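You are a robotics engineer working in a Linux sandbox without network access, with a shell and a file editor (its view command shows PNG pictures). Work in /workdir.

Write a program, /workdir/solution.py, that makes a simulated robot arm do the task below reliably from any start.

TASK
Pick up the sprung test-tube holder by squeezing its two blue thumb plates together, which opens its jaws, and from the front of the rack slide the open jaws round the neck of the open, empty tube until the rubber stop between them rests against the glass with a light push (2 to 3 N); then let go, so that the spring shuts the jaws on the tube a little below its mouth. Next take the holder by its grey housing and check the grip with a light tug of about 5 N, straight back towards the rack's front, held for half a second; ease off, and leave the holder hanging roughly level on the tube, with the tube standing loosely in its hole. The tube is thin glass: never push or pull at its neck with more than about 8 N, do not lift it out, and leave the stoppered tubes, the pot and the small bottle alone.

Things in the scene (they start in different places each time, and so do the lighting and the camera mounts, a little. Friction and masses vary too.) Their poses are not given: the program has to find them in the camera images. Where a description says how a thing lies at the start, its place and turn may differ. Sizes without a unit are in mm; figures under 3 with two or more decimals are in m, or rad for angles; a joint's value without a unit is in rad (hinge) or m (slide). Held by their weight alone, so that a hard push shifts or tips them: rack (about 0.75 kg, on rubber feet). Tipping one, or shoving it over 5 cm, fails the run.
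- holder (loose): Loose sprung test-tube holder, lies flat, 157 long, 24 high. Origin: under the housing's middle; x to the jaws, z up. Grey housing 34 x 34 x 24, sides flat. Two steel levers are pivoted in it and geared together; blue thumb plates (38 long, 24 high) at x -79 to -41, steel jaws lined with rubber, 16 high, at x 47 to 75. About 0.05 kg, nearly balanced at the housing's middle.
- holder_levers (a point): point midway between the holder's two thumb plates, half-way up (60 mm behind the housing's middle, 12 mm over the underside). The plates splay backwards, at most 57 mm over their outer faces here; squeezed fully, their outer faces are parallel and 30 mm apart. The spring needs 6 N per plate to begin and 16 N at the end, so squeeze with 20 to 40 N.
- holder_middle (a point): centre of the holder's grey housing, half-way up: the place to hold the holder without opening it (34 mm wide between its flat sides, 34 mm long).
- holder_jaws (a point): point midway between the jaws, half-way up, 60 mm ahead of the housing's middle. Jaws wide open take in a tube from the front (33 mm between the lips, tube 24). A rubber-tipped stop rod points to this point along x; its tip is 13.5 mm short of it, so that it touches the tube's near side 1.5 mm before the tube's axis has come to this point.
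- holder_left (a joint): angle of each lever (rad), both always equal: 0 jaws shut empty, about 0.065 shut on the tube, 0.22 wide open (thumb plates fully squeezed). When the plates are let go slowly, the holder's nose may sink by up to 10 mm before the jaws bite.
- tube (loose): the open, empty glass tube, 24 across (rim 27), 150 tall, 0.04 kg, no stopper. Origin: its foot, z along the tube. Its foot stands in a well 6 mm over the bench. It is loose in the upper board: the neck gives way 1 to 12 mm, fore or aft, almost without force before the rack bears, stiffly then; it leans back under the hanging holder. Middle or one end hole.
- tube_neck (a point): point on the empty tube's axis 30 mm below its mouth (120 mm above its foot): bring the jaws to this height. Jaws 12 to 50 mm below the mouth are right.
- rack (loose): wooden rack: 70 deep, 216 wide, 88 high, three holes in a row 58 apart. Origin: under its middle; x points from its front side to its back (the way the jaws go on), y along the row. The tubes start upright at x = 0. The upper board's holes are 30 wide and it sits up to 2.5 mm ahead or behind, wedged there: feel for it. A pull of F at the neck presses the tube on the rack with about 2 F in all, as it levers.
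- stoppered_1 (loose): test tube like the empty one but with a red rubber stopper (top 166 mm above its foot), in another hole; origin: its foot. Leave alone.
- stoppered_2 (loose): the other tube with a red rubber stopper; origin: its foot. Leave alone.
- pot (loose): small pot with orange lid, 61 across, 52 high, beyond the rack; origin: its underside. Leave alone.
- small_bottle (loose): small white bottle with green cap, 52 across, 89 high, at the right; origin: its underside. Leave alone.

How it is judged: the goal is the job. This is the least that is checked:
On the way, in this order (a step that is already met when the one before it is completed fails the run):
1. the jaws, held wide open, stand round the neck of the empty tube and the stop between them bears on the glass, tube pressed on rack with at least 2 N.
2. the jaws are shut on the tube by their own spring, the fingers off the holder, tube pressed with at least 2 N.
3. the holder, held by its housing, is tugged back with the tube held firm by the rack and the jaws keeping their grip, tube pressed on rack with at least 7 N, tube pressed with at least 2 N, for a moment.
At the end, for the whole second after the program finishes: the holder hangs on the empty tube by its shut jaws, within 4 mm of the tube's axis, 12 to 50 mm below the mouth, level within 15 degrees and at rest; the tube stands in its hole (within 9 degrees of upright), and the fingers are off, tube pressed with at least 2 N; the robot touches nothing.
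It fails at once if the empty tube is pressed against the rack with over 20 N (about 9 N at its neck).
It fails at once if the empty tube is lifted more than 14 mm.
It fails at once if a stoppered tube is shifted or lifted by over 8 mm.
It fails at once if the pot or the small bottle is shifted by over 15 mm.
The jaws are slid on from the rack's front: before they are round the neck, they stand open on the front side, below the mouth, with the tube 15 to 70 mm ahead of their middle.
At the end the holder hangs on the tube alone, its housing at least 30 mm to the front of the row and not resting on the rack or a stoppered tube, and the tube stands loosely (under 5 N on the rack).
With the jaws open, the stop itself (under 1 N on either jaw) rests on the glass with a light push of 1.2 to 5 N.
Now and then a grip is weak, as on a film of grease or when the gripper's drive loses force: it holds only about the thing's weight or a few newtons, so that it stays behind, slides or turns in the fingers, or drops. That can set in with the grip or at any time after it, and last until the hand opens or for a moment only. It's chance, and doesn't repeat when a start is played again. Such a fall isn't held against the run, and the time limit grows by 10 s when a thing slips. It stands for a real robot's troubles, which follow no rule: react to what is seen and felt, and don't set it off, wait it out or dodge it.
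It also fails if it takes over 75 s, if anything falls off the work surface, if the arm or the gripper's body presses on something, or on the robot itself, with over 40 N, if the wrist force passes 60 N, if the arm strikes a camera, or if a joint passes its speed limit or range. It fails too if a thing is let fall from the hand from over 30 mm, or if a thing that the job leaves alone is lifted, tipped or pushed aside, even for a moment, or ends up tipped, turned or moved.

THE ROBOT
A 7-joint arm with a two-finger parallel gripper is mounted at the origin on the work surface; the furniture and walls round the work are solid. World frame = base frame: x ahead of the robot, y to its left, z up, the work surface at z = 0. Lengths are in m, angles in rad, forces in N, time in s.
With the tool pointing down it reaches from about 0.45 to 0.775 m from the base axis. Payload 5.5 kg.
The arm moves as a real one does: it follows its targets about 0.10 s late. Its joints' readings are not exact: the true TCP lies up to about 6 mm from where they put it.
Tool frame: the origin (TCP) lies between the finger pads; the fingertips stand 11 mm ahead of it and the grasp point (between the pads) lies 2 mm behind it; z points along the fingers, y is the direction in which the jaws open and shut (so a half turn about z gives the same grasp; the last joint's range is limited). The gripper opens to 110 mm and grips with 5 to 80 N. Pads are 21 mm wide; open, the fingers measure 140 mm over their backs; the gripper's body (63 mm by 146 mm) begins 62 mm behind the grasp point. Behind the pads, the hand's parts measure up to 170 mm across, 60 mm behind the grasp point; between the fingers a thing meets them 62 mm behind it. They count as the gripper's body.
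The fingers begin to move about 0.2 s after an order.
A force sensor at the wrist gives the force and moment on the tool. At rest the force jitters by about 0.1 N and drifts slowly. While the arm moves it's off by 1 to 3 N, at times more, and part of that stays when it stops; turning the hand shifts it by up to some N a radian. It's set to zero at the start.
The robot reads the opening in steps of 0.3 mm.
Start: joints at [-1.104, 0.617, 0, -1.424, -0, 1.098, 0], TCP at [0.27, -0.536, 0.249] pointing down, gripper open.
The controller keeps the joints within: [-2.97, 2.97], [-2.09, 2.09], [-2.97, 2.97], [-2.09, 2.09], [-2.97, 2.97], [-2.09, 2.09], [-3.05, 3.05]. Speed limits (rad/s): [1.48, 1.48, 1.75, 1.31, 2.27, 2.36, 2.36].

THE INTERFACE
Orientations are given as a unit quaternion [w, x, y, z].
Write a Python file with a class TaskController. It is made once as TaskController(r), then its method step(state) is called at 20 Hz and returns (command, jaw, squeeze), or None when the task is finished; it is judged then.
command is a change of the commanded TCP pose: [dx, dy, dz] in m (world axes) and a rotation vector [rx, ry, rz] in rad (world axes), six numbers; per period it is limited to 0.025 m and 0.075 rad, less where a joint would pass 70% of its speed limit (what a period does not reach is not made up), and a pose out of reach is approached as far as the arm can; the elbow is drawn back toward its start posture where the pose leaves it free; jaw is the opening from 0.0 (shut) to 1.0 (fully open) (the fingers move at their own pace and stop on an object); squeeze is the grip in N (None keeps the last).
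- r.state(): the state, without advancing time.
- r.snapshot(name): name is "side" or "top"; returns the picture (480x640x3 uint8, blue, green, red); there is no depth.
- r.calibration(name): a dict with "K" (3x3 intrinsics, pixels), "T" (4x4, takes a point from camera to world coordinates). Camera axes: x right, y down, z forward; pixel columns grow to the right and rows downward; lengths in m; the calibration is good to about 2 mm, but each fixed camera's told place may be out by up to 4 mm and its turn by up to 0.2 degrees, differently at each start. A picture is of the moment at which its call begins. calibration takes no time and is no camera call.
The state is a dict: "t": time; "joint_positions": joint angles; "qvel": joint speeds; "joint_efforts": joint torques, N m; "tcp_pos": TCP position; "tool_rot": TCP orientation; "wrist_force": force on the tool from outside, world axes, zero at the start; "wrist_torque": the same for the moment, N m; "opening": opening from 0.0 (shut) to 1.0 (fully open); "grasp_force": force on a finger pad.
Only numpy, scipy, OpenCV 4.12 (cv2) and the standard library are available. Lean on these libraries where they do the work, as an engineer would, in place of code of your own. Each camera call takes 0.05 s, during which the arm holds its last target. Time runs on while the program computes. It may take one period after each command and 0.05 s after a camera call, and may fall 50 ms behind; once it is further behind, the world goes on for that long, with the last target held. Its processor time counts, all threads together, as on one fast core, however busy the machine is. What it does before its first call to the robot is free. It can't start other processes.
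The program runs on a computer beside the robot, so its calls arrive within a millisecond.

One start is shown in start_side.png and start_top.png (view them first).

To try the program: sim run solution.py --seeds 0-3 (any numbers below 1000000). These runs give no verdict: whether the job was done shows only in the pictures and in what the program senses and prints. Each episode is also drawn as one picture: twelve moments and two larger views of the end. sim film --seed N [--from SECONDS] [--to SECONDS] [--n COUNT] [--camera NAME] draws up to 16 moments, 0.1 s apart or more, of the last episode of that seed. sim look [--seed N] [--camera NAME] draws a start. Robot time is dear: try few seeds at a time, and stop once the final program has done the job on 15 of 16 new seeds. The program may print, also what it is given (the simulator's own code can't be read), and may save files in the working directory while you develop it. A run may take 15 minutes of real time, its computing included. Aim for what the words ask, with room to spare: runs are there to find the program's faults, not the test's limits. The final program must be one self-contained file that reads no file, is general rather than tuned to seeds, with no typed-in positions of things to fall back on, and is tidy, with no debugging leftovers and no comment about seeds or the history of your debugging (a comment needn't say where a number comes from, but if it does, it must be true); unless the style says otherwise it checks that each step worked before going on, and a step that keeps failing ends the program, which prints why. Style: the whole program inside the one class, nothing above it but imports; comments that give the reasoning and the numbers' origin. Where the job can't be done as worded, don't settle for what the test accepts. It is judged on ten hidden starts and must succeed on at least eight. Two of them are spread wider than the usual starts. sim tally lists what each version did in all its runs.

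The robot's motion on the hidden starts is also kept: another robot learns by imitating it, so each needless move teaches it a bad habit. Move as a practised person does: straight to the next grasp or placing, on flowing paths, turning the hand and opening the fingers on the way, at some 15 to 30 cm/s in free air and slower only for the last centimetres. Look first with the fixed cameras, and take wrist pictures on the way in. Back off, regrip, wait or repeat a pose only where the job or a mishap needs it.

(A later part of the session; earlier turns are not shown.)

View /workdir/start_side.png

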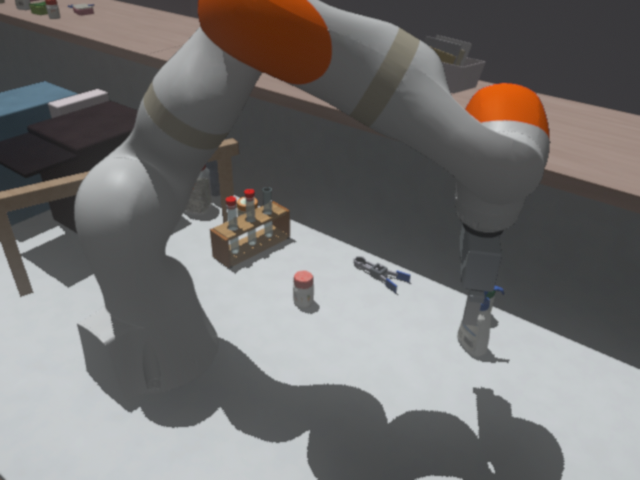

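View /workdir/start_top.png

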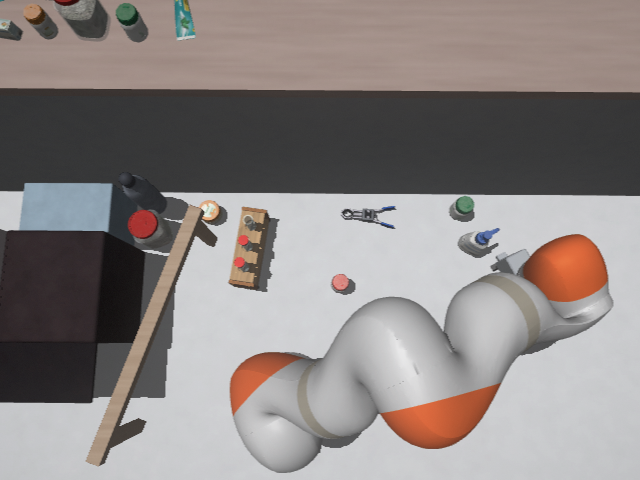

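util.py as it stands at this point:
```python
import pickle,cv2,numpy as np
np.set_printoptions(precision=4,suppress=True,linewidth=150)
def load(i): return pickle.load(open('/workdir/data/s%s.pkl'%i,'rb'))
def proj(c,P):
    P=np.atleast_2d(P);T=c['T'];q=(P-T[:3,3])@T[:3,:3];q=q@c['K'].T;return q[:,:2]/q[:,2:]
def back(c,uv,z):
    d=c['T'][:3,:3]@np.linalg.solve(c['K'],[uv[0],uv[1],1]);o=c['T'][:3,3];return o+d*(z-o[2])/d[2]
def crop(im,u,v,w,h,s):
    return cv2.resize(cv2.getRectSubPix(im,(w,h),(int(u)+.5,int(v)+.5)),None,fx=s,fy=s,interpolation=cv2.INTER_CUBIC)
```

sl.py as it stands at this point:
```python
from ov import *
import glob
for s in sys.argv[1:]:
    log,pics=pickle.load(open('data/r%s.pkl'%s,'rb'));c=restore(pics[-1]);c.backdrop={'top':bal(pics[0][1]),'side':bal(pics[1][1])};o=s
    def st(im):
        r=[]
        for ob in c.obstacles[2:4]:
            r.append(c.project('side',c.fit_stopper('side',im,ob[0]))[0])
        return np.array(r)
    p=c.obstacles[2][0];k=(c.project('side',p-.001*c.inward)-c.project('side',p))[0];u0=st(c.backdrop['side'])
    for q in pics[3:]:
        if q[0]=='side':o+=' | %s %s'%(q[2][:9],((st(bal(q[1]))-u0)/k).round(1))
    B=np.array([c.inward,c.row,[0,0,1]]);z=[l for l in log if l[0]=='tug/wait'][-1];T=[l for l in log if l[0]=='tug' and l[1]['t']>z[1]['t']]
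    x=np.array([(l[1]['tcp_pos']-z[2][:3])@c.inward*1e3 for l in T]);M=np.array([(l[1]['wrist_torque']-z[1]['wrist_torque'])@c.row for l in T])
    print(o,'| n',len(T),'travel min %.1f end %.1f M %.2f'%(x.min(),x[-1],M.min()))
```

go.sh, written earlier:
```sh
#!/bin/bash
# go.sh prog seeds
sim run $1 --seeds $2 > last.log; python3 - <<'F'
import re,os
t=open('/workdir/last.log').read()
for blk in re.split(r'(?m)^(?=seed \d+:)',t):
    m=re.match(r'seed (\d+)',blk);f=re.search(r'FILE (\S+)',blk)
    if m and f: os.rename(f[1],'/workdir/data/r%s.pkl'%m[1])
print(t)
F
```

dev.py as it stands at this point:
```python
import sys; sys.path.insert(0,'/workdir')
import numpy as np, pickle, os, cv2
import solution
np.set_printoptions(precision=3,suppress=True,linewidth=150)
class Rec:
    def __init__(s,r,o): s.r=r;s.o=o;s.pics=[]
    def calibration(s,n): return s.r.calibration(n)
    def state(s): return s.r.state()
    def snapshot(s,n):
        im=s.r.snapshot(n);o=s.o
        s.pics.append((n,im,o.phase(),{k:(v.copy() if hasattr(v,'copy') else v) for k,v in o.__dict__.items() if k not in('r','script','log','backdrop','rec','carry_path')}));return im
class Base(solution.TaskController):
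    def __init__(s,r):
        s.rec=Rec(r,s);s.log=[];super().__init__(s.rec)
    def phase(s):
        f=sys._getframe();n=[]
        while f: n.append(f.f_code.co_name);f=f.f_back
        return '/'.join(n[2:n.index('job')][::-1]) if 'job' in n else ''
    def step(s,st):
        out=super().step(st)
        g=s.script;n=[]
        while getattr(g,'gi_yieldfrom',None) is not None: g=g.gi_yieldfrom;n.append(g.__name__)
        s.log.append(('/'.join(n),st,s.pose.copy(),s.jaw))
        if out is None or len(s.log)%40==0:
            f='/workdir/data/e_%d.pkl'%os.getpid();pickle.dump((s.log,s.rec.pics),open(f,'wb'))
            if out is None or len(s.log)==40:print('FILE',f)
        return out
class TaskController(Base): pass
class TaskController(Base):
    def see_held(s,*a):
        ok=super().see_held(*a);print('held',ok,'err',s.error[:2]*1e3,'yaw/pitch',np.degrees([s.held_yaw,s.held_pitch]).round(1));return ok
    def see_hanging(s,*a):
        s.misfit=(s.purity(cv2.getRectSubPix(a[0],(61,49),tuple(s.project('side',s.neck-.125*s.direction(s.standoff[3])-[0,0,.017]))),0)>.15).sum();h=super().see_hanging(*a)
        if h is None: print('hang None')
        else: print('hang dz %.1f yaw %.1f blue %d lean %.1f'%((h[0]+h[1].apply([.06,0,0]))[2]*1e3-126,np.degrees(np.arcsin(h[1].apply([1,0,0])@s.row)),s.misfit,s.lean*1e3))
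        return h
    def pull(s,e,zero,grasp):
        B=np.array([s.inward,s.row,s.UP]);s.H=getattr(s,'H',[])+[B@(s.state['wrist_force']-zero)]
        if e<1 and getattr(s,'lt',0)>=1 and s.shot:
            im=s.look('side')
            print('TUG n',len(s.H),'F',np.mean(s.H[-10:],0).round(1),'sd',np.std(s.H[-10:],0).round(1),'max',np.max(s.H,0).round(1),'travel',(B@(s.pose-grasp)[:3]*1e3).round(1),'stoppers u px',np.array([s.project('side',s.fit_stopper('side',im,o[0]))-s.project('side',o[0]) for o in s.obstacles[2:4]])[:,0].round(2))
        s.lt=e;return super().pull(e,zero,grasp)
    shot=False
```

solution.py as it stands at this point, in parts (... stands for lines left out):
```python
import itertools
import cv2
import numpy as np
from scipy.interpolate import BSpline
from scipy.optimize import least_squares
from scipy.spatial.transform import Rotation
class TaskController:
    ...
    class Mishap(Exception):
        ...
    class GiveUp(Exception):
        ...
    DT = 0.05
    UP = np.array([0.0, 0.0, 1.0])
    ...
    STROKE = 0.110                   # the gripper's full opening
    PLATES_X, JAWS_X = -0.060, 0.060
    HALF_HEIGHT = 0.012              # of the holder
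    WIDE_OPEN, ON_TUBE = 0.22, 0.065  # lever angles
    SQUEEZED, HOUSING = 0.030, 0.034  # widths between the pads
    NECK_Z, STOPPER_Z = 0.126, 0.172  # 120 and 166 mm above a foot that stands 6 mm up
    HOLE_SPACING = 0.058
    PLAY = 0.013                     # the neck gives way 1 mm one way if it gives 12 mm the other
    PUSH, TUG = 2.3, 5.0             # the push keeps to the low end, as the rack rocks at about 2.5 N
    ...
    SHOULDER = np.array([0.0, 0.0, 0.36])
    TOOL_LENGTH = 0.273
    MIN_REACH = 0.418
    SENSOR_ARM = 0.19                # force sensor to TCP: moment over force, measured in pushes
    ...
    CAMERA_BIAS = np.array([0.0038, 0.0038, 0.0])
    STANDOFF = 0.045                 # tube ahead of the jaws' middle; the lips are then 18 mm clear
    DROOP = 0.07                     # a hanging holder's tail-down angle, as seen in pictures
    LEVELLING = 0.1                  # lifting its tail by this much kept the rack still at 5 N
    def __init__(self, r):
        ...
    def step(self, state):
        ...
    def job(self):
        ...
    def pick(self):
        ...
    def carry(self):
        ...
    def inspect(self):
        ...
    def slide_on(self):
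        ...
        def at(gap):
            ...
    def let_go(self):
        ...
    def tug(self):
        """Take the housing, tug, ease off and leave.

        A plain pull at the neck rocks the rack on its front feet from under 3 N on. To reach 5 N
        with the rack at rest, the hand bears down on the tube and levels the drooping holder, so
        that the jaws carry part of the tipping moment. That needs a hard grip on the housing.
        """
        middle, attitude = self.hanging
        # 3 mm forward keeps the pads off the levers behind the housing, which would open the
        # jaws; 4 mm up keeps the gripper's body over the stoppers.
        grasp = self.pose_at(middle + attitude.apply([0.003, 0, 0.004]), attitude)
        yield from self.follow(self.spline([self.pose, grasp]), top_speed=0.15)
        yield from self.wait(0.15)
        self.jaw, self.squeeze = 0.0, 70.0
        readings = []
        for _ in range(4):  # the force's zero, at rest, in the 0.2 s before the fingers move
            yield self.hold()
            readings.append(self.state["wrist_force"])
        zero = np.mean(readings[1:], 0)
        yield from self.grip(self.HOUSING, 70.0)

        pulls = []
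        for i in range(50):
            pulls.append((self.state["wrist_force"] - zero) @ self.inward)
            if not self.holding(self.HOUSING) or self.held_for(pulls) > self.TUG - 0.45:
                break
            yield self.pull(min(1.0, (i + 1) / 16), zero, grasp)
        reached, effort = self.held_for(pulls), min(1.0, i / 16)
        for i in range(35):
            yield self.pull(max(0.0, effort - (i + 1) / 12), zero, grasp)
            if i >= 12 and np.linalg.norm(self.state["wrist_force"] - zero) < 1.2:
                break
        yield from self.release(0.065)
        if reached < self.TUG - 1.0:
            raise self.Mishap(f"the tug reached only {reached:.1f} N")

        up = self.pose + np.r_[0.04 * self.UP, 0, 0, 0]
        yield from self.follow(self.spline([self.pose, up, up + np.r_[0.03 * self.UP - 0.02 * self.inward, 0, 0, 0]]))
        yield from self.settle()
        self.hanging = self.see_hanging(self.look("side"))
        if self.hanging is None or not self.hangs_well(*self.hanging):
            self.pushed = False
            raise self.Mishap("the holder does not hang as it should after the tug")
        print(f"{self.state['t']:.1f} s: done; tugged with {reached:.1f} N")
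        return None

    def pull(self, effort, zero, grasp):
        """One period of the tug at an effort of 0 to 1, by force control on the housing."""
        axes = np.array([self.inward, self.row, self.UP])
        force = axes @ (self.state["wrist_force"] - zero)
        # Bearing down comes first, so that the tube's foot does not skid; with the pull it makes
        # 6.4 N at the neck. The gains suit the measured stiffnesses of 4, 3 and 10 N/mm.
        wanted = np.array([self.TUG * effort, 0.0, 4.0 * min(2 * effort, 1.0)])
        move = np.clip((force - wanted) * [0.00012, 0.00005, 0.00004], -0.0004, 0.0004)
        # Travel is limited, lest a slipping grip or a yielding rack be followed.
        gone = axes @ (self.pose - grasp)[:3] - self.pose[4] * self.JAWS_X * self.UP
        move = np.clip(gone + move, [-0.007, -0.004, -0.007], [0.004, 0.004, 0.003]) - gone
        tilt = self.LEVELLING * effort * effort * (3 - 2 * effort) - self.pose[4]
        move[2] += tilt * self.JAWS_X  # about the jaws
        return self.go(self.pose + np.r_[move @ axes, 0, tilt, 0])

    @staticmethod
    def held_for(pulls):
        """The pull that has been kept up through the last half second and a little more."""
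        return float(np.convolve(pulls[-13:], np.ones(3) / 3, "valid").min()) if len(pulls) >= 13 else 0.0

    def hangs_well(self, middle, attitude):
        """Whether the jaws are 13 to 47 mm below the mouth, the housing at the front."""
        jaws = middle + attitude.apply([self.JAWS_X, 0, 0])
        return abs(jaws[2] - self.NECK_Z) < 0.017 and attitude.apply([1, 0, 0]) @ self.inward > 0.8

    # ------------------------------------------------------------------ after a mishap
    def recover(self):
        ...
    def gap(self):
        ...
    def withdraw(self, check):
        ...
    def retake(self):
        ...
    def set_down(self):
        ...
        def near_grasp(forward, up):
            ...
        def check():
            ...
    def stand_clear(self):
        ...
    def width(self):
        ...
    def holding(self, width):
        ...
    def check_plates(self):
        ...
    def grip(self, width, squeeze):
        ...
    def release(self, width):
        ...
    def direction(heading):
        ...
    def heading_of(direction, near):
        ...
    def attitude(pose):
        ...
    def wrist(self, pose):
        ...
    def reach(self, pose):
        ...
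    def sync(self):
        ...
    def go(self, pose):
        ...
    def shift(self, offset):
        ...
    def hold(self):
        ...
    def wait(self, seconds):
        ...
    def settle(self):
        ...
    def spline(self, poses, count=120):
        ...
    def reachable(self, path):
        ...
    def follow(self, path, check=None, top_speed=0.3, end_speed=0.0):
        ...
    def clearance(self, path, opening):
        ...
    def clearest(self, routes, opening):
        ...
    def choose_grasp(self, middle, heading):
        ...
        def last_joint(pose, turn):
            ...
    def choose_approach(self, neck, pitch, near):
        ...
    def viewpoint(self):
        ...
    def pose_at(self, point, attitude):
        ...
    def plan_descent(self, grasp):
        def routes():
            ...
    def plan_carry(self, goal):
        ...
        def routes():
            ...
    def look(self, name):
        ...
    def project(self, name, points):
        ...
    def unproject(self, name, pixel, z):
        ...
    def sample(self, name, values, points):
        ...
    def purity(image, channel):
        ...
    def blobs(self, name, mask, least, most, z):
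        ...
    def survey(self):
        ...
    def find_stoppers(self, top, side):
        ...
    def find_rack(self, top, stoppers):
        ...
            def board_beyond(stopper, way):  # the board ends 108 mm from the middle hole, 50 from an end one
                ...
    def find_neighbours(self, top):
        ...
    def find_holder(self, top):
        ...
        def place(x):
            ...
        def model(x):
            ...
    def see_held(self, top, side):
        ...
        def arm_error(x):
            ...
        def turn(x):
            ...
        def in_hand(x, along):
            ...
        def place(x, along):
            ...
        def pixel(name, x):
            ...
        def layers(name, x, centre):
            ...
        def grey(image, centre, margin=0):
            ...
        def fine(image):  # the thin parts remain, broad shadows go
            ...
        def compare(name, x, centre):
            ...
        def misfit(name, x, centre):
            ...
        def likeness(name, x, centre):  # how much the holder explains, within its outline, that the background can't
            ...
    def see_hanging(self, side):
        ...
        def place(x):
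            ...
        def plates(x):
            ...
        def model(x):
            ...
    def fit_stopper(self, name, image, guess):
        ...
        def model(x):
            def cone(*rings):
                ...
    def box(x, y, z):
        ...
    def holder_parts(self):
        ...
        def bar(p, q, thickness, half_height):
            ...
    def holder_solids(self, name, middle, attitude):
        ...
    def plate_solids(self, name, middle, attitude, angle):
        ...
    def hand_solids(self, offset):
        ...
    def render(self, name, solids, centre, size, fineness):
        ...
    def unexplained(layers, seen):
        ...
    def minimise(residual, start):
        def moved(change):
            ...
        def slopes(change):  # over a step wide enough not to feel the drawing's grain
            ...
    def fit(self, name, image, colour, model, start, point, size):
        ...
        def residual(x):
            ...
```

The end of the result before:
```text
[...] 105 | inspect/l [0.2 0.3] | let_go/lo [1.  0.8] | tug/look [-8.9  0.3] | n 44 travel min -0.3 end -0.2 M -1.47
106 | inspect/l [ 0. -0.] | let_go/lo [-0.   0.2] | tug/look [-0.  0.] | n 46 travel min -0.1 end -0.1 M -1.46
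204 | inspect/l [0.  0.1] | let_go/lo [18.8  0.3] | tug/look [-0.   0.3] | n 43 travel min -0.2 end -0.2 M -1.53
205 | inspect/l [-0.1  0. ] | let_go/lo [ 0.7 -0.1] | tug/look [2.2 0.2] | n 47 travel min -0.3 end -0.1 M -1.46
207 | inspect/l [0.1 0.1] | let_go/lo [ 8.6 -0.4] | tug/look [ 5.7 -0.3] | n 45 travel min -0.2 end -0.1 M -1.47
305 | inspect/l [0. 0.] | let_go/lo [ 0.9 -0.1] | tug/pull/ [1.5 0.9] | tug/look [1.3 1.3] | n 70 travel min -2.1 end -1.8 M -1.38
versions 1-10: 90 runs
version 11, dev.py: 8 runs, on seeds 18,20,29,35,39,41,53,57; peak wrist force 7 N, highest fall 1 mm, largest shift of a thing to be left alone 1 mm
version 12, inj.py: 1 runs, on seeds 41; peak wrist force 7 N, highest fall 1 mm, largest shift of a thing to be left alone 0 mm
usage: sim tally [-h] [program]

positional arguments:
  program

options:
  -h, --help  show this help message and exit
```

```bash
cd /workdir && cat > tg2.py <<'F'
from util import *
import sys
def get(s):
    log,pics=pickle.load(open('data/r%s.pkl'%s,'rb'));c=pics[-1][3];B=np.array([c['inward'],c['row'],[0,0,1]])
    z=[l for l in log if l[0]=='tug/wait'][-1];T=[l for l in log if l[0] in('tug','tug/grip','tug/release') and l[1]['t']>z[1]['t']]
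    F=np.array([B@l[1]['wrist_force'] for l in T]);M=np.array([l[1]['wrist_torque']@B[1] for l in T]);F0=F[1:4].mean(0)
    X=np.array([B@(l[1]['tcp_pos']-z[2][:3])*1e3 for l in T]);tilt=np.array([np.degrees(l[2][4]) for l in T])
    F=F-F0;M=M-M[1:4].mean();C=-(M+.19*F[:,0]+.057*F[:,2]);net=.126*F[:,0]-C
    return T,F,M,X,tilt,C,net
if __name__=='__main__':
  k=int(sys.argv[1])
  for s in sys.argv[2:]:
    T,F,M,X,tilt,C,net=get(s)
    if k:
        print('seed',s)
        for i in range(0,len(T),k):print(i,T[i][0][4:],X[i].round(1),'tilt %.1f'%tilt[i],F[i].round(1),'M %.2f C %.2f net %.2f'%(M[i],C[i],net[i]))
    else:
        i=np.nonzero(tilt>tilt.max()-.01)[0][-1];h=slice(i-8,i)
        sm=lambda v:np.convolve(v,np.ones(3)/3,'same')
        tot=sm((net-.006*F[:,0]+.03)/.078+F[:,2]+.9)
        print(s,'tilt %.1f'%tilt.max(),'travel %.1f'%X[:,0].min(),F[h].mean(0).round(1),'C %.2f net %.2f maxnet %.2f B+N max %.1f'%(C[h].mean(),net[h].mean(),sm(net).max(),tot.max()),'after',F[-2:].mean(0).round(1))
F
python3 tg2.py 0 5 6 7 8 9 10 11 18 29 35 39 53 57 100 101 102 103 104 105 106 204 205 207 305; python3 tg2.py 2 103
```

```text
5 tilt 8.6 travel -0.7 [ 5.3 -0.3  2.8] C 0.36 net 0.31 maxnet 0.42 B+N max 12.0 after [ 0.3 -0.2  0.8]
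6 tilt 8.6 travel -0.2 [ 4.6 -0.1  3.8] C 0.36 net 0.22 maxnet 0.48 B+N max 11.6 after [-0.1  0.1  0.8]
7 tilt 4.6 travel -2.6 [ 4.6 -0.3  3.5] C 0.11 net 0.48 maxnet 0.50 B+N max 11.1 after [-0.2 -0.5  0.1]
8 tilt 4.3 travel -2.9 [4.9 0.1 3.7] C 0.14 net 0.48 maxnet 0.54 B+N max 11.2 after [-0.1  0.2  0.3]
9 tilt 4.8 travel -4.7 [ 4.4 -0.4  4.2] C 0.22 net 0.34 maxnet 0.37 B+N max 10.0 after [-0.5 -0.3  0.3]
10 tilt 1.3 travel -6.4 [ 2.6 -0.6  2.6] C 0.04 net 0.29 maxnet 0.40 B+N max 10.5 after [-0.   0.  -0.3]
11 tilt 2.3 travel -6.1 [ 4.1 -0.2  4. ] C 0.10 net 0.42 maxnet 0.50 B+N max 11.9 after [ 0.1 -0.3  0.2]
18 tilt 5.7 travel -3.4 [4.4 0.4 3.7] C 0.41 net 0.15 maxnet 0.35 B+N max 10.5 after [-0.1 -0.1  0.1]
29 tilt 5.7 travel -0.5 [ 4.8 -0.   3.8] C 0.46 net 0.15 maxnet 0.32 B+N max 9.2 after [-0.1 -0.1  0. ]
35 tilt 5.7 travel -0.9 [ 4.8 -0.1  3.2] C 0.27 net 0.33 maxnet 0.41 B+N max 11.4 after [-0.  -0.2  0. ]
39 tilt 5.7 travel -3.2 [4.7 0.  4.2] C 0.27 net 0.32 maxnet 0.49 B+N max 12.5 after [ 0.8 -0.2  0.2]
53 tilt 5.7 travel -1.9 [ 4.8 -0.1  4.1] C 0.30 net 0.30 maxnet 0.41 B+N max 11.0 after [-0.2 -0.   0.3]
57 tilt 5.7 travel -3.3 [ 4.5 -0.   3.9] C 0.31 net 0.26 maxnet 0.34 B+N max 10.5 after [-0.2  0.   0.4]
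100 tilt 5.7 travel -0.7 [ 4.7 -0.3  4.3] C 0.30 net 0.29 maxnet 0.44 B+N max 11.5 after [-0.2  0.1  0.4]
101 tilt 5.7 travel -2.7 [4.4 0.  4.1] C 0.29 net 0.27 maxnet 0.42 B+N max 10.9 after [-0.8 -0.2  0.5]
102 tilt 5.7 travel -1.0 [4.8 0.1 4.1] C 0.26 net 0.34 maxnet 0.49 B+N max 11.9 after [-0.1 -0.2  0.2]
103 tilt 5.7 travel -0.3 [5.2 0.1 4. ] C 0.39 net 0.27 maxnet 0.33 B+N max 9.1 after [-0.  -0.   0.1]
104 tilt 5.7 travel -0.7 [ 5.  -0.7  3.1] C 0.36 net 0.27 maxnet 0.35 B+N max 11.8 after [-0.  -0.2  0.2]
105 tilt 5.7 travel -0.3 [5. 0. 3.] C 0.33 net 0.31 maxnet 0.35 B+N max 10.0 after [-0.   0.1  0.3]
106 tilt 5.7 travel -0.1 [ 5.  -0.1  3.6] C 0.32 net 0.32 maxnet 0.50 B+N max 11.6 after [-0.2  0.1  0.1]
204 tilt 5.7 travel -0.2 [ 5.1 -0.1  3.5] C 0.35 net 0.29 maxnet 0.43 B+N max 11.2 after [-0.1 -0.   0.1]
205 tilt 5.7 travel -0.3 [ 4.7 -0.   3.6] C 0.35 net 0.24 maxnet 0.30 B+N max 10.0 after [-0.  0.  0.]
207 tilt 5.7 travel -0.2 [ 5.2 -0.3  3.4] C 0.26 net 0.39 maxnet 0.45 B+N max 11.0 after [-0.1 -0.  -0.1]
305 tilt 5.7 travel -2.1 [4.6 0.  4.1] C 0.20 net 0.38 maxnet 0.56 B+N max 12.8 after [-0.   0.3  0.2]
seed 103
0  [-0.1 -0.   0. ] tilt 0.0 [ 0.2 -0.1 -0.1] M -0.01 C -0.03 net 0.06
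2  [ 0. -0.  0.] tilt 0.0 [0.1 0.1 0.1] M 0.00 C -0.03 net 0.04
4 grip [ 0. -0.  0.] tilt 0.0 [ 0.1 -0.  -0.1] M -0.00 C -0.01 net 0.02
6 grip [ 0. -0.  0.] tilt 0.0 [-0.  -0.1  0. ] M 0.00 C 0.00 net -0.00
8  [0. 0. 0.] tilt 0.1 [ 0.6 -0.  -0.4] M -0.13 C 0.05 net 0.02
10  [0. 0. 0.] tilt 0.5 [ 0.3  0.3 -0.5] M -0.16 C 0.12 net -0.08
12  [-0.   0.   0.2] tilt 1.3 [1.3 0.2 0.1] M -0.38 C 0.14 net 0.02
14  [-0.1  0.   0.8] tilt 2.3 [1.9 0.2 0.6] M -0.69 C 0.29 net -0.06
16  [-0.1  0.   1.5] tilt 3.4 [ 3.  -0.3  0.7] M -0.95 C 0.34 net 0.04
18  [ 0.  -0.   2.3] tilt 4.4 [4.7 0.5 1.6] M -1.26 C 0.28 net 0.30
20  [ 0.2 -0.1  3.2] tilt 5.2 [4.4 0.4 2.3] M -1.20 C 0.23 net 0.33
22  [ 0.4 -0.1  4. ] tilt 5.7 [ 4.1 -0.2  3.3] M -1.41 C 0.43 net 0.09
24  [ 0.4 -0.1  4.5] tilt 5.7 [5.2 0.5 4. ] M -1.52 C 0.31 net 0.35
26  [ 0.4 -0.1  4.7] tilt 5.7 [5.5 0.3 4.1] M -1.61 C 0.34 net 0.35
28  [ 0.4 -0.1  4.7] tilt 5.7 [5.3 0.3 4. ] M -1.62 C 0.39 net 0.27
30  [ 0.5 -0.1  4.7] tilt 5.7 [ 5.1 -0.   4. ] M -1.60 C 0.41 net 0.23
32  [ 0.5 -0.1  4.7] tilt 5.7 [ 4.9 -0.1  3.9] M -1.58 C 0.41 net 0.21
34  [ 0.5 -0.1  4.7] tilt 5.6 [ 5.1 -0.2  4. ] M -1.59 C 0.39 net 0.25
36  [ 0.5 -0.1  4.7] tilt 4.8 [4.7 0.3 4.3] M -1.44 C 0.30 net 0.29
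38  [ 0.6 -0.1  4.1] tilt 3.6 [ 2.6 -0.8  4.9] M -1.01 C 0.23 net 0.10
40  [ 0.6 -0.1  3.1] tilt 2.2 [ 1.1 -0.9  6. ] M -0.71 C 0.17 net -0.03
42  [ 0.4 -0.1  1.8] tilt 0.9 [0.7 0.4 5.1] M -0.52 C 0.10 net -0.02
44  [ 0.1 -0.1  0.6] tilt 0.1 [-0.4  0.7  4.3] M -0.14 C -0.03 net -0.02
46  [-0.1 -0.1 -0.1] tilt 0.0 [-0.4 -0.2  2.4] M -0.07 C 0.01 net -0.06
48  [-0.2 -0.  -0.3] tilt 0.0 [0.2 0.  1.4] M -0.07 C -0.05 net 0.07
50 release [-0.3 -0.  -0.2] tilt 0.0 [0.4 0.2 0.6] M 0.02 C -0.12 net 0.16
52 release [-0.2 -0.  -0.2] tilt 0.0 [0.1 0.1 0.1] M 0.04 C -0.07 net 0.08
54 release [-0.2  0.  -0.2] tilt 0.0 [-0.1  0.1  0. ] M -0.00 C 0.02 net -0.03
```

```bash
cd /workdir && cp solution.py sol_v_prev.py && python3 - <<'F'
s=open('solution.py').read()
def rep(a,b):
    global s
    assert s.count(a)==1,a
    s=s.replace(a,b)
a=s.index("        pulls = []\n");b=s.index("        up = self.pose + np.r_[0.04 * self.UP")
s=s[:a]+'''        forces = []
        for i in range(38):
            forces.append(self.state["wrist_force"] - zero)
            if not self.holding(self.HOUSING) or self.held_for(forces, self.inward) > self.TUG - 0.45:
                break
            yield self.pull(min(1.0, (i + 1) / 20), zero, grasp)
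        effort = min(1.0, i / 20)
        for i in range(35):
            yield self.pull(max(0.0, effort - (i + 1) / 14), zero, grasp)
            if i >= 14 * effort and np.linalg.norm(self.state["wrist_force"] - zero) < 1.2:
                break
        yield from self.release(0.065)
        # A slipping grip lets both forces sag and is worth another try. A sliding rack caps the
        # pull alone, and another try would only drag the stoppered tubes further.
        pulled, borne = self.held_for(forces, self.inward), self.held_for(forces, self.UP)
        if np.hypot(pulled, borne) < self.TUG:
            raise self.Mishap("the grip on the housing gave way")
        if pulled < self.TUG - 1.0:
            print(f"{self.state['t']:.1f} s: the rack yields before the full tug is reached")

'''+s[b:]
rep("tugged with {reached:.1f} N","tugged with {pulled:.1f} N")
a=s.index("        # Bearing down comes first");b=s.index("    def hangs_well")
s=s[:a]+'''        # Bearing down comes first, so that the tube's foot does not skid; with the pull it makes
        # 7 N at the neck. The gains suit the measured stiffnesses of 4, 3 and 10 N/mm.
        wanted = self.TUG * np.array([effort, 0.0, min(3 * effort, 1.0)])
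        move = np.clip((force - wanted) * [0.00012, 0.00005, 0.00004], -0.0004, 0.0004)
        # Travel is limited, lest a slipping grip or a yielding rack be followed.
        lever = self.JAWS_X - 0.003
        gone = axes @ (self.pose - grasp)[:3] - self.pose[4] * lever * self.UP
        move = np.clip(gone + move, [-0.0035, -0.004, -0.007], [0.004, 0.004, 0.003]) - gone
        # The levelling, about the jaws, takes only the part of the pull that the rack cannot.
        tilt = np.interp(effort, [0.7, 1.0], [0.0, self.LEVELLING]) - self.pose[4]
        move[2] += tilt * lever
        return self.go(self.pose + np.r_[move @ axes, 0, tilt, 0])

    @staticmethod
    def held_for(forces, axis):
        """The force along an axis that has been kept up through the last half second and a little more."""
        if len(forces) < 13:
            return 0.0
        return max(0.0, np.convolve(np.dot(forces[-13:], axis), np.ones(3) / 3, "valid").min())

'''+s[b:]
open('solution.py','w').write(s)
F
for s in 305 103 10; do ./go.sh dev.py $s-$s | grep -v -e FILE -e drawn -e printed -e '^$' -e ' run$'; done; python3 tg2.py 0 305 103 10; python3 tg2.py 2 305 103 10; python3 sl.py 305 103 10
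```

```text
seed 305: ran (20.36 s, 0.11 s of it while the program computed)
  peaks (forces smoothed over 0.04 s; joint_speed as a share of its limit): {'wrist_N': 7.4, 'joint_speed': 0.44}
    held True err [0.096 0.18 ] yaw/pitch [0.7 0.1]
    hang dz 0.6 yaw -0.3 blue 208 lean 8.0
    hang dz -0.9 yaw -0.6 blue 224 lean 8.0
    19.0 s: done; tugged with 4.5 N
seed 103: ran (18.23 s, 0.13 s of it while the program computed)
  peaks (forces smoothed over 0.04 s; joint_speed as a share of its limit): {'wrist_N': 8.58, 'joint_speed': 0.48}
    held True err [-2.454  9.712] yaw/pitch [-2.4 -0.3]
    hang dz -0.5 yaw 0.3 blue 169 lean 2.6
    hang dz -1.7 yaw -0.9 blue 228 lean 2.6
    16.9 s: done; tugged with 4.7 N
seed 10: ran (17.96 s, 0.11 s of it while the program computed)
  peaks (forces smoothed over 0.04 s; joint_speed as a share of its limit): {'wrist_N': 8.4, 'joint_speed': 0.5}
    held True err [0.934 1.849] yaw/pitch [-0.2 -0.4]
    hang dz 0.1 yaw 0.8 blue 130 lean 7.5
    hang dz 2.3 yaw -1.8 blue 157 lean 7.5
    16.6 s: done; tugged with 4.8 N
305 tilt 5.7 travel -2.4 [5.1 0.1 5.1] C 0.23 net 0.41 maxnet 0.60 B+N max 14.6 after [-0.2  0.2 -0.1]
103 tilt 5.7 travel -1.0 [ 5.7 -0.1  4.5] C 0.38 net 0.34 maxnet 0.61 B+N max 14.4 after [-0.1 -0.2  0.1]
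10 tilt 5.7 travel -1.2 [ 5.3 -0.2  4.2] C 0.31 net 0.36 maxnet 0.71 B+N max 15.3 after [ 0.1  0.  -0.1]
seed 305
0  [-0.1 -0.   0. ] tilt 0.0 [ 0.1 -0.1 -0.1] M -0.01 C -0.01 net 0.03
2  [-0.1  0.   0. ] tilt 0.0 [ 0.  -0.1  0. ] M 0.00 C -0.01 net 0.01
4 grip [-0. -0.  0.] tilt 0.0 [ 0. -0. -0.] M -0.01 C 0.00 net 0.00
6 grip [ 0. -0.  0.] tilt 0.0 [ 0.1  0.2 -0.1] M -0.00 C -0.01 net 0.01
8  [-0.  0.  0.] tilt 0.0 [-0.1  0.3 -0.2] M 0.03 C 0.00 net -0.01
10  [-0.  0. -0.] tilt 0.0 [-0.1  0.1  0.3] M 0.01 C -0.01 net -0.01
12  [-0.1  0.  -0.1] tilt 0.0 [0.5 0.1 0.8] M -0.09 C -0.04 net 0.10
14  [-0.3 -0.  -0.2] tilt 0.0 [1.  0.2 1.8] M -0.28 C -0.01 net 0.14
16  [-0.4 -0.  -0.4] tilt 0.0 [ 1.8 -0.2  3.6] M -0.51 C -0.04 net 0.27
18  [-0.5 -0.  -0.6] tilt 0.0 [2.2 0.1 4.7] M -0.66 C -0.02 net 0.30
20  [-0.6 -0.  -0.7] tilt 0.0 [2.7 0.2 5. ] M -0.77 C -0.03 net 0.37
22  [-0.7 -0.  -0.7] tilt 1.0 [3.2 0.2 5. ] M -0.88 C -0.01 net 0.42
24  [-1.   0.  -0.2] tilt 2.9 [2.7 0.  5.2] M -1.00 C 0.19 net 0.15
26  [-1.2  0.   1.4] tilt 4.8 [4.3 0.9 3.9] M -1.14 C 0.11 net 0.43
28  [-1.3  0.   3.2] tilt 5.7 [4.8 0.  3.5] M -1.26 C 0.16 net 0.45
30  [-1.1  0.   4.5] tilt 5.7 [4.6 0.1 3. ] M -1.13 C 0.08 net 0.51
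32  [-1.2  0.   4.6] tilt 5.7 [ 4.6 -0.1  3.1] M -1.34 C 0.30 net 0.28
34  [-1.4  0.   4.5] tilt 5.7 [ 4.2 -0.2  4.4] M -1.35 C 0.29 net 0.24
36  [-1.5 -0.   4.4] tilt 5.7 [ 5.2 -0.1  4.7] M -1.48 C 0.23 net 0.42
38  [-1.6 -0.   4.4] tilt 5.7 [5.3 0.  5.2] M -1.51 C 0.22 net 0.44
40  [-1.5 -0.   4.4] tilt 5.7 [5.1 0.1 5.2] M -1.51 C 0.24 net 0.41
42  [-1.5 -0.   4.4] tilt 5.7 [5.2 0.2 5.1] M -1.50 C 0.22 net 0.43
44  [-1.5 -0.   4.4] tilt 5.7 [4.9 0.2 4.9] M -1.48 C 0.26 net 0.36
46  [-1.5 -0.   4.4] tilt 4.4 [5.1 0.  5. ] M -1.48 C 0.23 net 0.41
48  [-1.2 -0.   3.7] tilt 1.6 [ 3.4 -0.2  6.4] M -0.87 C -0.14 net 0.57
50  [-1.3  0.   1.4] tilt 0.0 [ 1.3 -0.4  4.1] M -0.34 C -0.15 net 0.31
52  [-2.   0.1 -0.7] tilt 0.0 [1.8 0.3 3.7] M -0.58 C 0.04 net 0.18
54  [-2.4  0.  -1.2] tilt 0.0 [2.2 0.2 3.6] M -0.62 C -0.00 net 0.28
56  [-2.3  0.  -1.4] tilt 0.0 [ 2.7 -0.   4. ] M -0.64 C -0.09 net 0.43
58  [-2.1 -0.  -1.4] tilt 0.0 [2.5 0.  3.9] M -0.58 C -0.10 net 0.41
60  [-1.7  0.  -1.3] tilt 0.0 [1.2 0.1 2.9] M -0.24 C -0.16 net 0.31
62  [-1.4  0.  -1.1] tilt 0.0 [-0.5 -0.1  1.7] M 0.14 C -0.14 net 0.07
64 release [-1.3  0.1 -0.9] tilt 0.0 [-0.3  0.2  0.5] M 0.21 C -0.18 net 0.15
66 release [-1.4  0.1 -0.9] tilt 0.0 [-0.8  0.1  0.4] M 0.25 C -0.13 net 0.03
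68 release [-1.3  0.1 -0.9] tilt 0.0 [ 0.2  0.3 -0.2] M -0.00 C -0.02 net 0.04
seed 103
0  [-0.1 -0.   0. ] tilt 0.0 [ 0.2  0.1 -0. ] M -0.01 C -0.03 net 0.05
2  [ 0. -0.  0.] tilt 0.0 [ 0.1  0.  -0.1] M 0.00 C -0.02 net 0.03
4 grip [ 0. -0.  0.] tilt 0.0 [0.2 0.1 0.1] M -0.00 C -0.05 net 0.08
6 grip [ 0. -0.  0.] tilt 0.0 [0.  0.1 0.1] M 0.00 C -0.01 net 0.01
8  [0. 0. 0.] tilt 0.0 [ 0.6  0.1 -0.3] M -0.11 C 0.02 net 0.05
10  [ 0.  0. -0.] tilt 0.0 [ 0.5  0.1 -0.3] M -0.10 C 0.03 net 0.03
12  [ 0.   0.  -0.1] tilt 0.0 [0.4 0.2 0.6] M -0.14 C 0.03 net 0.03
14  [-0.1  0.  -0.3] tilt 0.0 [0.7 0.  1.9] M -0.30 C 0.07 net 0.01
16  [-0.3 -0.  -0.6] tilt 0.0 [ 1.8 -0.   3.1] M -0.56 C 0.04 net 0.19
18  [-0.5 -0.1 -0.8] tilt 0.0 [2.7 0.2 4.2] M -0.79 C 0.04 net 0.31
20  [-0.5 -0.1 -0.9] tilt 0.0 [3.  0.4 5. ] M -0.90 C 0.05 net 0.33
22  [-0.6 -0.1 -0.9] tilt 1.0 [3.2 0.1 5.2] M -0.95 C 0.05 net 0.35
24  [-0.9  0.  -0.5] tilt 2.9 [3.6 0.3 4.5] M -1.13 C 0.20 net 0.25
26  [-1.   0.   1.1] tilt 4.8 [ 5.2 -0.4  4.4] M -1.35 C 0.12 net 0.53
28  [-1.  -0.   2.9] tilt 5.7 [ 4.8 -0.2  3.1] M -1.47 C 0.38 net 0.22
30  [-0.8 -0.1  4.3] tilt 5.7 [ 5.9 -0.1  3.7] M -1.68 C 0.35 net 0.39
32  [-0.7 -0.1  4.5] tilt 5.7 [ 5.5 -0.2  4.4] M -1.73 C 0.43 net 0.27
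34  [-0.7 -0.1  4.4] tilt 5.7 [5.3 0.  5.1] M -1.74 C 0.44 net 0.23
36  [-0.6 -0.1  4.4] tilt 5.7 [5.3 0.1 5.1] M -1.75 C 0.44 net 0.23
38  [-0.5 -0.1  4.4] tilt 4.4 [ 5.3 -0.1  4.9] M -1.73 C 0.44 net 0.23
40  [-0.2 -0.2  3.7] tilt 1.6 [ 5.1 -1.   5.8] M -1.45 C 0.15 net 0.50
42  [-0.1 -0.1  1.3] tilt 0.0 [1.6 0.1 5. ] M -0.70 C 0.11 net 0.10
44  [-0.5 -0.1 -0.7] tilt 0.0 [1.7 0.1 4.6] M -0.70 C 0.11 net 0.10
46  [-0.8 -0.1 -1.2] tilt 0.0 [2.4 0.2 4.3] M -0.70 C -0.01 net 0.32
48  [-0.8 -0.1 -1.2] tilt 0.0 [2.5 0.2 4.5] M -0.69 C -0.04 net 0.36
50  [-0.5 -0.1 -1.2] tilt 0.0 [2.2 0.1 4.1] M -0.56 C -0.09 net 0.37
52  [-0.3 -0.1 -1.1] tilt 0.0 [0.5 0.2 3.4] M -0.15 C -0.14 net 0.21
54  [-0.1 -0.  -0.9] tilt 0.0 [-0.7 -0.1  1.8] M 0.05 C -0.02 net -0.07
56 release [-0.1 -0.  -0.7] tilt 0.0 [-0.2 -0.1  0.7] M 0.07 C -0.07 net 0.05
58 release [-0.1 -0.  -0.7] tilt 0.0 [-0.  -0.1  0.3] M 0.05 C -0.05 net 0.05
60 release [-0.1  0.  -0.7] tilt 0.0 [-0.  -0.1 -0. ] M -0.00 C 0.01 net -0.01
seed 10
0  [-0.1 -0.   0. ] tilt 0.0 [-0.   0.  -0.3] M -0.01 C 0.04 net -0.04
2  [ 0. -0.  0.] tilt 0.0 [-0.   0.1 -0. ] M 0.01 C -0.00 net 0.00
4 grip [-0. -0.  0.] tilt 0.0 [-0.  0.  0.] M -0.00 C 0.01 net -0.02
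6 grip [ 0. -0.  0.] tilt 0.0 [ 0.1 -0.1 -0. ] M -0.01 C -0.02 net 0.03
8  [ 0. -0.  0.] tilt 0.0 [ 0.7 -0.4  0. ] M -0.14 C 0.01 net 0.07
10  [ 0.1 -0.1 -0. ] tilt 0.0 [ 0.4 -0.2  0.2] M -0.12 C 0.02 net 0.04
12  [ 0.  -0.1 -0.1] tilt 0.0 [ 0.5 -0.4  0.5] M -0.10 C -0.02 net 0.08
14  [-0.1 -0.1 -0.3] tilt 0.0 [ 0.5 -0.3  1.7] M -0.19 C -0.00 net 0.07
16  [-0.2 -0.2 -0.5] tilt 0.0 [ 1.2 -0.7  2.9] M -0.40 C 0.02 net 0.13
18  [-0.5 -0.3 -0.7] tilt 0.0 [ 2.6 -0.6  3.5] M -0.70 C 0.00 net 0.33
20  [-0.6 -0.4 -0.8] tilt 0.0 [ 3.1 -0.6  4.5] M -0.84 C -0.00 net 0.40
22  [-0.6 -0.5 -0.9] tilt 1.0 [ 3.1 -0.3  4.9] M -0.89 C 0.01 net 0.38
24  [-0.9 -0.5 -0.5] tilt 2.9 [ 2.7 -0.5  3.6] M -1.02 C 0.29 net 0.06
26  [-1.1 -0.5  1.1] tilt 4.8 [4.2 0.  3.2] M -1.19 C 0.22 net 0.31
28  [-1.2 -0.6  2.8] tilt 5.7 [ 4.4 -0.   3.1] M -1.35 C 0.32 net 0.24
30  [-1.1 -0.7  4.1] tilt 5.7 [ 5.2 -0.6  3.4] M -1.49 C 0.30 net 0.36
32  [-1.1 -0.7  4.3] tilt 5.7 [ 5.3 -0.3  3.8] M -1.55 C 0.33 net 0.33
34  [-1.1 -0.8  4.2] tilt 5.7 [ 5.2 -0.1  4.7] M -1.57 C 0.31 net 0.35
36  [-1.1 -0.8  4.2] tilt 5.7 [ 5.2 -0.2  4.7] M -1.57 C 0.32 net 0.33
38  [-1.  -0.8  4.1] tilt 5.7 [ 5.4 -0.1  4.9] M -1.57 C 0.27 net 0.40
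40  [-0.9 -0.8  4. ] tilt 3.0 [6.6 0.1 5.5] M -1.55 C -0.02 net 0.86
42  [-0.5 -0.8  2.3] tilt 0.3 [ 4.3 -0.8  5.1] M -1.18 C 0.07 net 0.48
44  [-0.4 -0.7 -0.2] tilt 0.0 [ 1.9 -1.1  4.2] M -0.71 C 0.12 net 0.12
46  [-0.7 -0.7 -1.5] tilt 0.0 [ 2.4 -0.2  4. ] M -0.71 C 0.03 net 0.27
48  [-0.7 -0.8 -1.7] tilt 0.0 [2.4 0.  4.6] M -0.64 C -0.08 net 0.37
50  [-0.5 -0.9 -1.8] tilt 0.0 [ 1.1 -0.1  4.5] M -0.39 C -0.09 net 0.23
52  [-0.4 -0.8 -1.7] tilt 0.0 [0.4 0.2 3.8] M -0.21 C -0.08 net 0.13
54  [-0.3 -0.8 -1.5] tilt 0.0 [-0.  -0.1  2.6] M -0.09 C -0.05 net 0.05
56  [-0.2 -0.8 -1.2] tilt 0.0 [ 0.1 -0.1  1.4] M -0.04 C -0.06 net 0.07
58 release [-0.2 -0.8 -1.1] tilt 0.0 [ 0.1 -0.2  0.3] M -0.01 C -0.02 net 0.03
60 release [-0.2 -0.8 -1. ] tilt 0.0 [-0.1 -0.3  0. ] M -0.00 C 0.02 net -0.04
62 release [-0.2 -0.8 -1. ] tilt 0.0 [ 0.1  0.1 -0.3] M 0.01 C -0.02 net 0.03
305 | inspect/l [0. 0.] | let_go/lo [-0.  -1.2] | tug/look [0.8 0.7] | n 59 travel min -2.4 end -1.4 M -1.48
103 | inspect/l [0.1 0.1] | let_go/lo [0.1 0.1] | tug/look [-0.6  0.1] | n 51 travel min -1.0 end -0.1 M -1.73
10 | inspect/l [-0.  -0.1] | let_go/lo [16.6 -0.6] | tug/look [ 0.6 -0.3] | n 53 travel min -1.2 end -0.2 M -1.55
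```

```bash
cd /workdir && python3 - <<'F'
s=open('solution.py').read()
def rep(a,b):
    global s
    assert s.count(a)==1,a
    s=s.replace(a,b)
a=s.index("        forces = []\n        for i in range(38)");b=s.index("        yield from self.release(0.065)")
s=s[:a]+'''        # The pull builds up over a second. The levelling sets in at about 3 N, with the tube firm on the rack.
        forces = []
        for i in range(42):
            effort, level = np.clip([(i + 1) / 20, (i - 13) / 10], 0.0, 1.0)
            forces.append(self.state["wrist_force"] - zero)
            if not self.holding(self.HOUSING) or self.held_for(forces, self.inward) > self.TUG - 0.45:
                break
            yield self.pull(effort, level, zero, grasp)
        for i in range(35):
            fade = max(0.0, 1 - (i + 1) / 12)
            yield self.pull(fade * effort, fade * level, zero, grasp)
            if fade == 0 and np.linalg.norm(self.state["wrist_force"] - zero) < 1.2:
                break
'''+s[b:]
rep("np.hypot(pulled, borne) < self.TUG:","np.hypot(pulled, borne) < self.TUG - 0.5:")
rep('''    def pull(self, effort, zero, grasp):
        """One period of the tug at an effort of 0 to 1, by force control on the housing."""''','''    def pull(self, effort, level, zero, grasp):
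        """One period of the tug, by force control on the housing; effort and level run from 0 to 1."""''')
rep("# 7 N at the neck.","# 6.7 N at the neck.")
rep("wanted = self.TUG * np.array([effort, 0.0, min(3 * effort, 1.0)])","wanted = np.array([self.TUG * effort, 0.0, 4.5 * min(2.5 * effort, 1.0)])")
rep('''        # The levelling, about the jaws, takes only the part of the pull that the rack cannot.
        tilt = np.interp(effort, [0.7, 1.0], [0.0, self.LEVELLING]) - self.pose[4]
        move[2] += tilt * lever
''','''        tilt = self.LEVELLING * level - self.pose[4]
        move[2] += tilt * lever  # about the jaws
''')
open('solution.py','w').write(s)
d=open('dev.py').read()
d=d.replace("def pull(s,e,zero,grasp)","def pull(s,e,lv,zero,grasp)").replace("pull(e,zero,grasp)","pull(e,lv,zero,grasp)")
open('dev.py','w').write(d)
F
for s in 57 103 10; do ./go.sh dev.py $s-$s | grep -v -e FILE -e drawn -e printed -e '^$' -e ' run$'; done; python3 tg2.py 0 57 103 10; python3 tg2.py 2 57 103; python3 sl.py 57 103 10; sim tally | tail -3
```

```text
seed 57: ran (20.63 s, 0.18 s of it while the program computed)
  peaks (forces smoothed over 0.04 s; joint_speed as a share of its limit): {'wrist_N': 6.95, 'joint_speed': 0.69}
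    held True err [4.728 1.639] yaw/pitch [ 3.1 -0.7]
    hang dz -10.3 yaw -0.5 blue 195 lean 6.1
    hang dz -12.5 yaw -1.1 blue 169 lean 6.1
    19.3 s: done; tugged with 4.6 N
seed 103: ran (18.33 s, 0.13 s of it while the program computed)
  peaks (forces smoothed over 0.04 s; joint_speed as a share of its limit): {'wrist_N': 7.43, 'joint_speed': 0.48}
    held True err [-2.454  9.712] yaw/pitch [-2.4 -0.3]
    hang dz -0.5 yaw 0.3 blue 169 lean 2.6
    hang dz -1.0 yaw -1.1 blue 234 lean 2.6
    17.0 s: done; tugged with 4.7 N
seed 10: ran (18.07 s, 0.12 s of it while the program computed)
  peaks (forces smoothed over 0.04 s; joint_speed as a share of its limit): {'wrist_N': 7.25, 'joint_speed': 0.5}
    held True err [0.934 1.849] yaw/pitch [-0.2 -0.4]
    hang dz 0.2 yaw 0.7 blue 126 lean 7.5
    hang dz 2.7 yaw -1.8 blue 152 lean 7.5
    16.7 s: done; tugged with 4.9 N
57 tilt 5.7 travel -2.8 [ 4.8 -0.1  4.5] C 0.30 net 0.30 maxnet 0.39 B+N max 10.8 after [-0.1 -0.   0.2]
103 tilt 5.7 travel -1.3 [5.3 0.2 4.5] C 0.36 net 0.31 maxnet 0.45 B+N max 12.0 after [-0.   0.   0.4]
10 tilt 5.7 travel -1.8 [ 4.9 -0.1  4.1] C 0.32 net 0.30 maxnet 0.51 B+N max 11.4 after [-0.2 -0.  -0.1]
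seed 57
0  [-0.1 -0.   0. ] tilt 0.0 [ 0.3 -0.2 -0.4] M -0.00 C -0.03 net 0.06
2  [-0. -0.  0.] tilt 0.0 [ 0.  -0.   0.1] M -0.00 C -0.00 net 0.00
4 grip [-0. -0.  0.] tilt 0.0 [-0.   0.3  0. ] M -0.00 C 0.00 net -0.00
6 grip [-0. -0.  0.] tilt 0.0 [0.1 0.  0.1] M 0.00 C -0.03 net 0.05
8  [ 0.  -0.1  0. ] tilt 0.0 [ 1.1 -0.6  0.2] M -0.18 C -0.04 net 0.18
10  [ 0.1 -0.1  0. ] tilt 0.0 [ 0.8 -0.7  0.3] M -0.13 C -0.03 net 0.13
12  [ 0.2 -0.1 -0. ] tilt 0.0 [ 0.7 -0.4  0.7] M -0.11 C -0.06 net 0.15
14  [ 0.1 -0.2 -0.2] tilt 0.0 [ 0.6 -0.5  1.2] M -0.16 C -0.02 net 0.09
16  [-0.1 -0.3 -0.3] tilt 0.0 [ 1.2 -0.2  2.2] M -0.32 C -0.03 net 0.18
18  [-0.3 -0.4 -0.5] tilt 0.0 [ 2.2 -0.8  2.8] M -0.54 C -0.03 net 0.30
20  [-0.4 -0.5 -0.7] tilt 0.0 [ 2.7 -0.6  3.5] M -0.71 C -0.01 net 0.35
22  [-0.5 -0.5 -0.8] tilt 0.6 [ 3.1 -0.7  3.8] M -0.79 C -0.02 net 0.41
24  [-0.8 -0.6 -0.6] tilt 1.7 [ 3.1 -0.6  3.8] M -0.94 C 0.13 net 0.26
26  [-0.9 -0.6  0.3] tilt 2.9 [ 3.9 -0.4  3.6] M -1.12 C 0.17 net 0.33
28  [-1.1 -0.7  1.4] tilt 4.0 [ 4.7 -0.6  3.4] M -1.23 C 0.15 net 0.44
30  [-1.3 -0.7  2.4] tilt 5.2 [ 3.1 -0.3  3.5] M -1.14 C 0.36 net 0.03
32  [-1.5 -0.8  3.4] tilt 5.7 [4.4 0.7 2.9] M -1.22 C 0.23 net 0.33
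34  [-1.6 -0.8  4.2] tilt 5.7 [ 4.6 -0.3  3.3] M -1.33 C 0.26 net 0.33
36  [-1.8 -0.8  4.3] tilt 5.7 [ 4.3 -0.2  3.9] M -1.37 C 0.33 net 0.21
38  [-1.9 -0.9  4.2] tilt 5.7 [ 4.6 -0.1  4.2] M -1.41 C 0.29 net 0.28
40  [-2.1 -0.9  4.2] tilt 5.7 [ 4.6 -0.   4.4] M -1.42 C 0.29 net 0.29
42  [-2.2 -0.9  4.2] tilt 5.7 [ 4.5 -0.1  4.6] M -1.42 C 0.31 net 0.26
44  [-2.3 -0.9  4.1] tilt 5.7 [ 4.9 -0.   4.5] M -1.51 C 0.32 net 0.30
46  [-2.3 -0.9  4.1] tilt 5.7 [ 4.9 -0.3  4.5] M -1.44 C 0.26 net 0.35
48  [-2.3 -0.9  4.1] tilt 5.7 [ 4.8 -0.   4.5] M -1.44 C 0.28 net 0.32
50  [-2.3 -1.   4.1] tilt 4.8 [4.6 0.  5. ] M -1.39 C 0.23 net 0.34
52  [-2.3 -1.   3.5] tilt 3.8 [3.2 0.1 5.4] M -1.09 C 0.17 net 0.23
54  [-2.4 -1.   2.7] tilt 2.9 [ 3.1 -0.3  5.9] M -0.98 C 0.05 net 0.35
56  [-2.4 -1.   1.8] tilt 1.9 [ 1.  -0.2  5.9] M -0.63 C 0.10 net 0.03
58  [-2.5 -1.   1. ] tilt 1.0 [ 0.8 -0.2  4.6] M -0.32 C -0.09 net 0.19
60  [-2.6 -1.   0.2] tilt 0.0 [-0.1  0.2  4.1] M -0.19 C -0.03 net 0.01
62  [-2.7 -0.9 -0.5] tilt 0.0 [-0.4  0.5  2.4] M -0.05 C -0.01 net -0.04
64  [-2.8 -0.9 -0.6] tilt 0.0 [ 0.1 -0.   1.4] M -0.07 C -0.02 net 0.04
66 release [-2.8 -0.9 -0.5] tilt 0.0 [ 0.1 -0.   0.8] M 0.00 C -0.07 net 0.09
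68 release [-2.7 -0.9 -0.5] tilt 0.0 [0.1 0.1 0.3] M 0.06 C -0.09 net 0.10
70 release [-2.7 -0.9 -0.5] tilt 0.0 [ 0.  -0.   0.1] M -0.01 C -0.00 net 0.01
seed 103
0  [-0.1 -0.   0. ] tilt 0.0 [ 0.2  0.1 -0. ] M -0.01 C -0.03 net 0.05
2  [ 0. -0.  0.] tilt 0.0 [ 0.1  0.  -0.1] M 0.00 C -0.02 net 0.03
4 grip [ 0. -0.  0.] tilt 0.0 [0.2 0.1 0.1] M -0.00 C -0.05 net 0.08
6 grip [ 0. -0.  0.] tilt 0.0 [0.  0.1 0.1] M 0.00 C -0.01 net 0.01
8  [0. 0. 0.] tilt 0.0 [ 0.6  0.1 -0.3] M -0.11 C 0.02 net 0.05
10  [ 0.  0. -0.] tilt 0.0 [ 0.5  0.1 -0.2] M -0.10 C 0.03 net 0.03
12  [ 0.   0.  -0.1] tilt 0.0 [0.4 0.2 0.4] M -0.14 C 0.03 net 0.03
14  [-0.1  0.  -0.3] tilt 0.0 [0.7 0.  1.3] M -0.29 C 0.07 net 0.02
16  [-0.3 -0.  -0.5] tilt 0.0 [ 1.9 -0.   2.2] M -0.53 C 0.05 net 0.18
18  [-0.4 -0.  -0.6] tilt 0.0 [2.6 0.2 3.3] M -0.73 C 0.04 net 0.29
20  [-0.5 -0.1 -0.8] tilt 0.0 [2.9 0.4 4.2] M -0.85 C 0.06 net 0.31
22  [-0.6 -0.1 -0.8] tilt 0.6 [3.1 0.  4.6] M -0.91 C 0.06 net 0.34
24  [-0.8 -0.  -0.6] tilt 1.7 [3.6 0.3 4.1] M -1.08 C 0.15 net 0.30
26  [-1.  -0.   0.4] tilt 2.9 [ 4.7 -0.1  4.2] M -1.23 C 0.09 net 0.51
28  [-1.  -0.   1.5] tilt 4.0 [ 4.4 -0.1  3. ] M -1.30 C 0.29 net 0.26
30  [-1.1 -0.   2.6] tilt 5.2 [ 4.8 -0.2  3.3] M -1.52 C 0.42 net 0.19
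32  [-1.2 -0.1  3.6] tilt 5.7 [ 4.5 -0.7  3.8] M -1.49 C 0.43 net 0.14
34  [-1.2 -0.1  4.4] tilt 5.7 [5.7 0.2 4. ] M -1.67 C 0.36 net 0.36
36  [-1.2 -0.2  4.5] tilt 5.7 [5.2 0.4 4.7] M -1.63 C 0.38 net 0.28
38  [-1.2 -0.2  4.5] tilt 5.7 [5.2 0.2 4.5] M -1.63 C 0.39 net 0.26
40  [-1.2 -0.1  4.5] tilt 5.7 [5.2 0.  4.6] M -1.62 C 0.38 net 0.27
42  [-1.1 -0.1  4.5] tilt 5.7 [5.2 0.2 4.6] M -1.62 C 0.37 net 0.29
44  [-1.1 -0.1  4.5] tilt 4.8 [5.6 0.1 5.2] M -1.58 C 0.22 net 0.49
46  [-0.9 -0.2  3.9] tilt 3.8 [4.7 0.3 5.4] M -1.38 C 0.18 net 0.42
48  [-0.7 -0.1  3.1] tilt 2.9 [3.6 0.5 5.8] M -1.16 C 0.15 net 0.30
50  [-0.5 -0.1  2.2] tilt 1.9 [3.7 0.2 4.3] M -0.96 C 0.02 net 0.45
52  [-0.2 -0.   1.3] tilt 1.0 [1.7 0.3 3.2] M -0.46 C -0.05 net 0.27
54  [0.  0.  0.4] tilt 0.0 [-0.7 -0.4  2.8] M -0.10 C 0.07 net -0.16
56  [ 0.   0.1 -0.4] tilt 0.0 [-0.7 -0.1  1.5] M 0.06 C -0.00 net -0.09
58 release [-0.2  0.1 -0.7] tilt 0.0 [ 0.1 -0.1  0.9] M 0.01 C -0.08 net 0.09
60 release [-0.2  0.  -0.7] tilt 0.0 [-0.4 -0.2  0.8] M 0.08 C -0.06 net 0.01
62 release [-0.2  0.1 -0.7] tilt 0.0 [0.1 0.1 0.1] M 0.01 C -0.03 net 0.04
57 | inspect/l [0.1 0.1] | let_go/lo [0.4 0.4] | tug/look [2.3 2.7] | n 61 travel min -2.8 end -2.8 M -1.54
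103 | inspect/l [0.1 0.1] | let_go/lo [0.1 0.1] | tug/look [-0.6  0.2] | n 53 travel min -1.3 end 0.0 M -1.65
10 | inspect/l [-0.  -0.1] | let_go/lo [17.8 -0.3] | tug/look [ 0.5 -0.3] | n 55 travel min -1.8 end -0.0 M -1.48
version 22, dev_s.py: 1 runs, on seeds 305; peak wrist force 6 N, highest fall 1 mm, largest shift of a thing to be left alone 2 mm
version 23, dev.py: 3 runs, on seeds 10,57,103; peak wrist force 7 N, highest fall 1 mm, largest shift of a thing to be left alone 2 mm
The program as it stands hasn't run.
```

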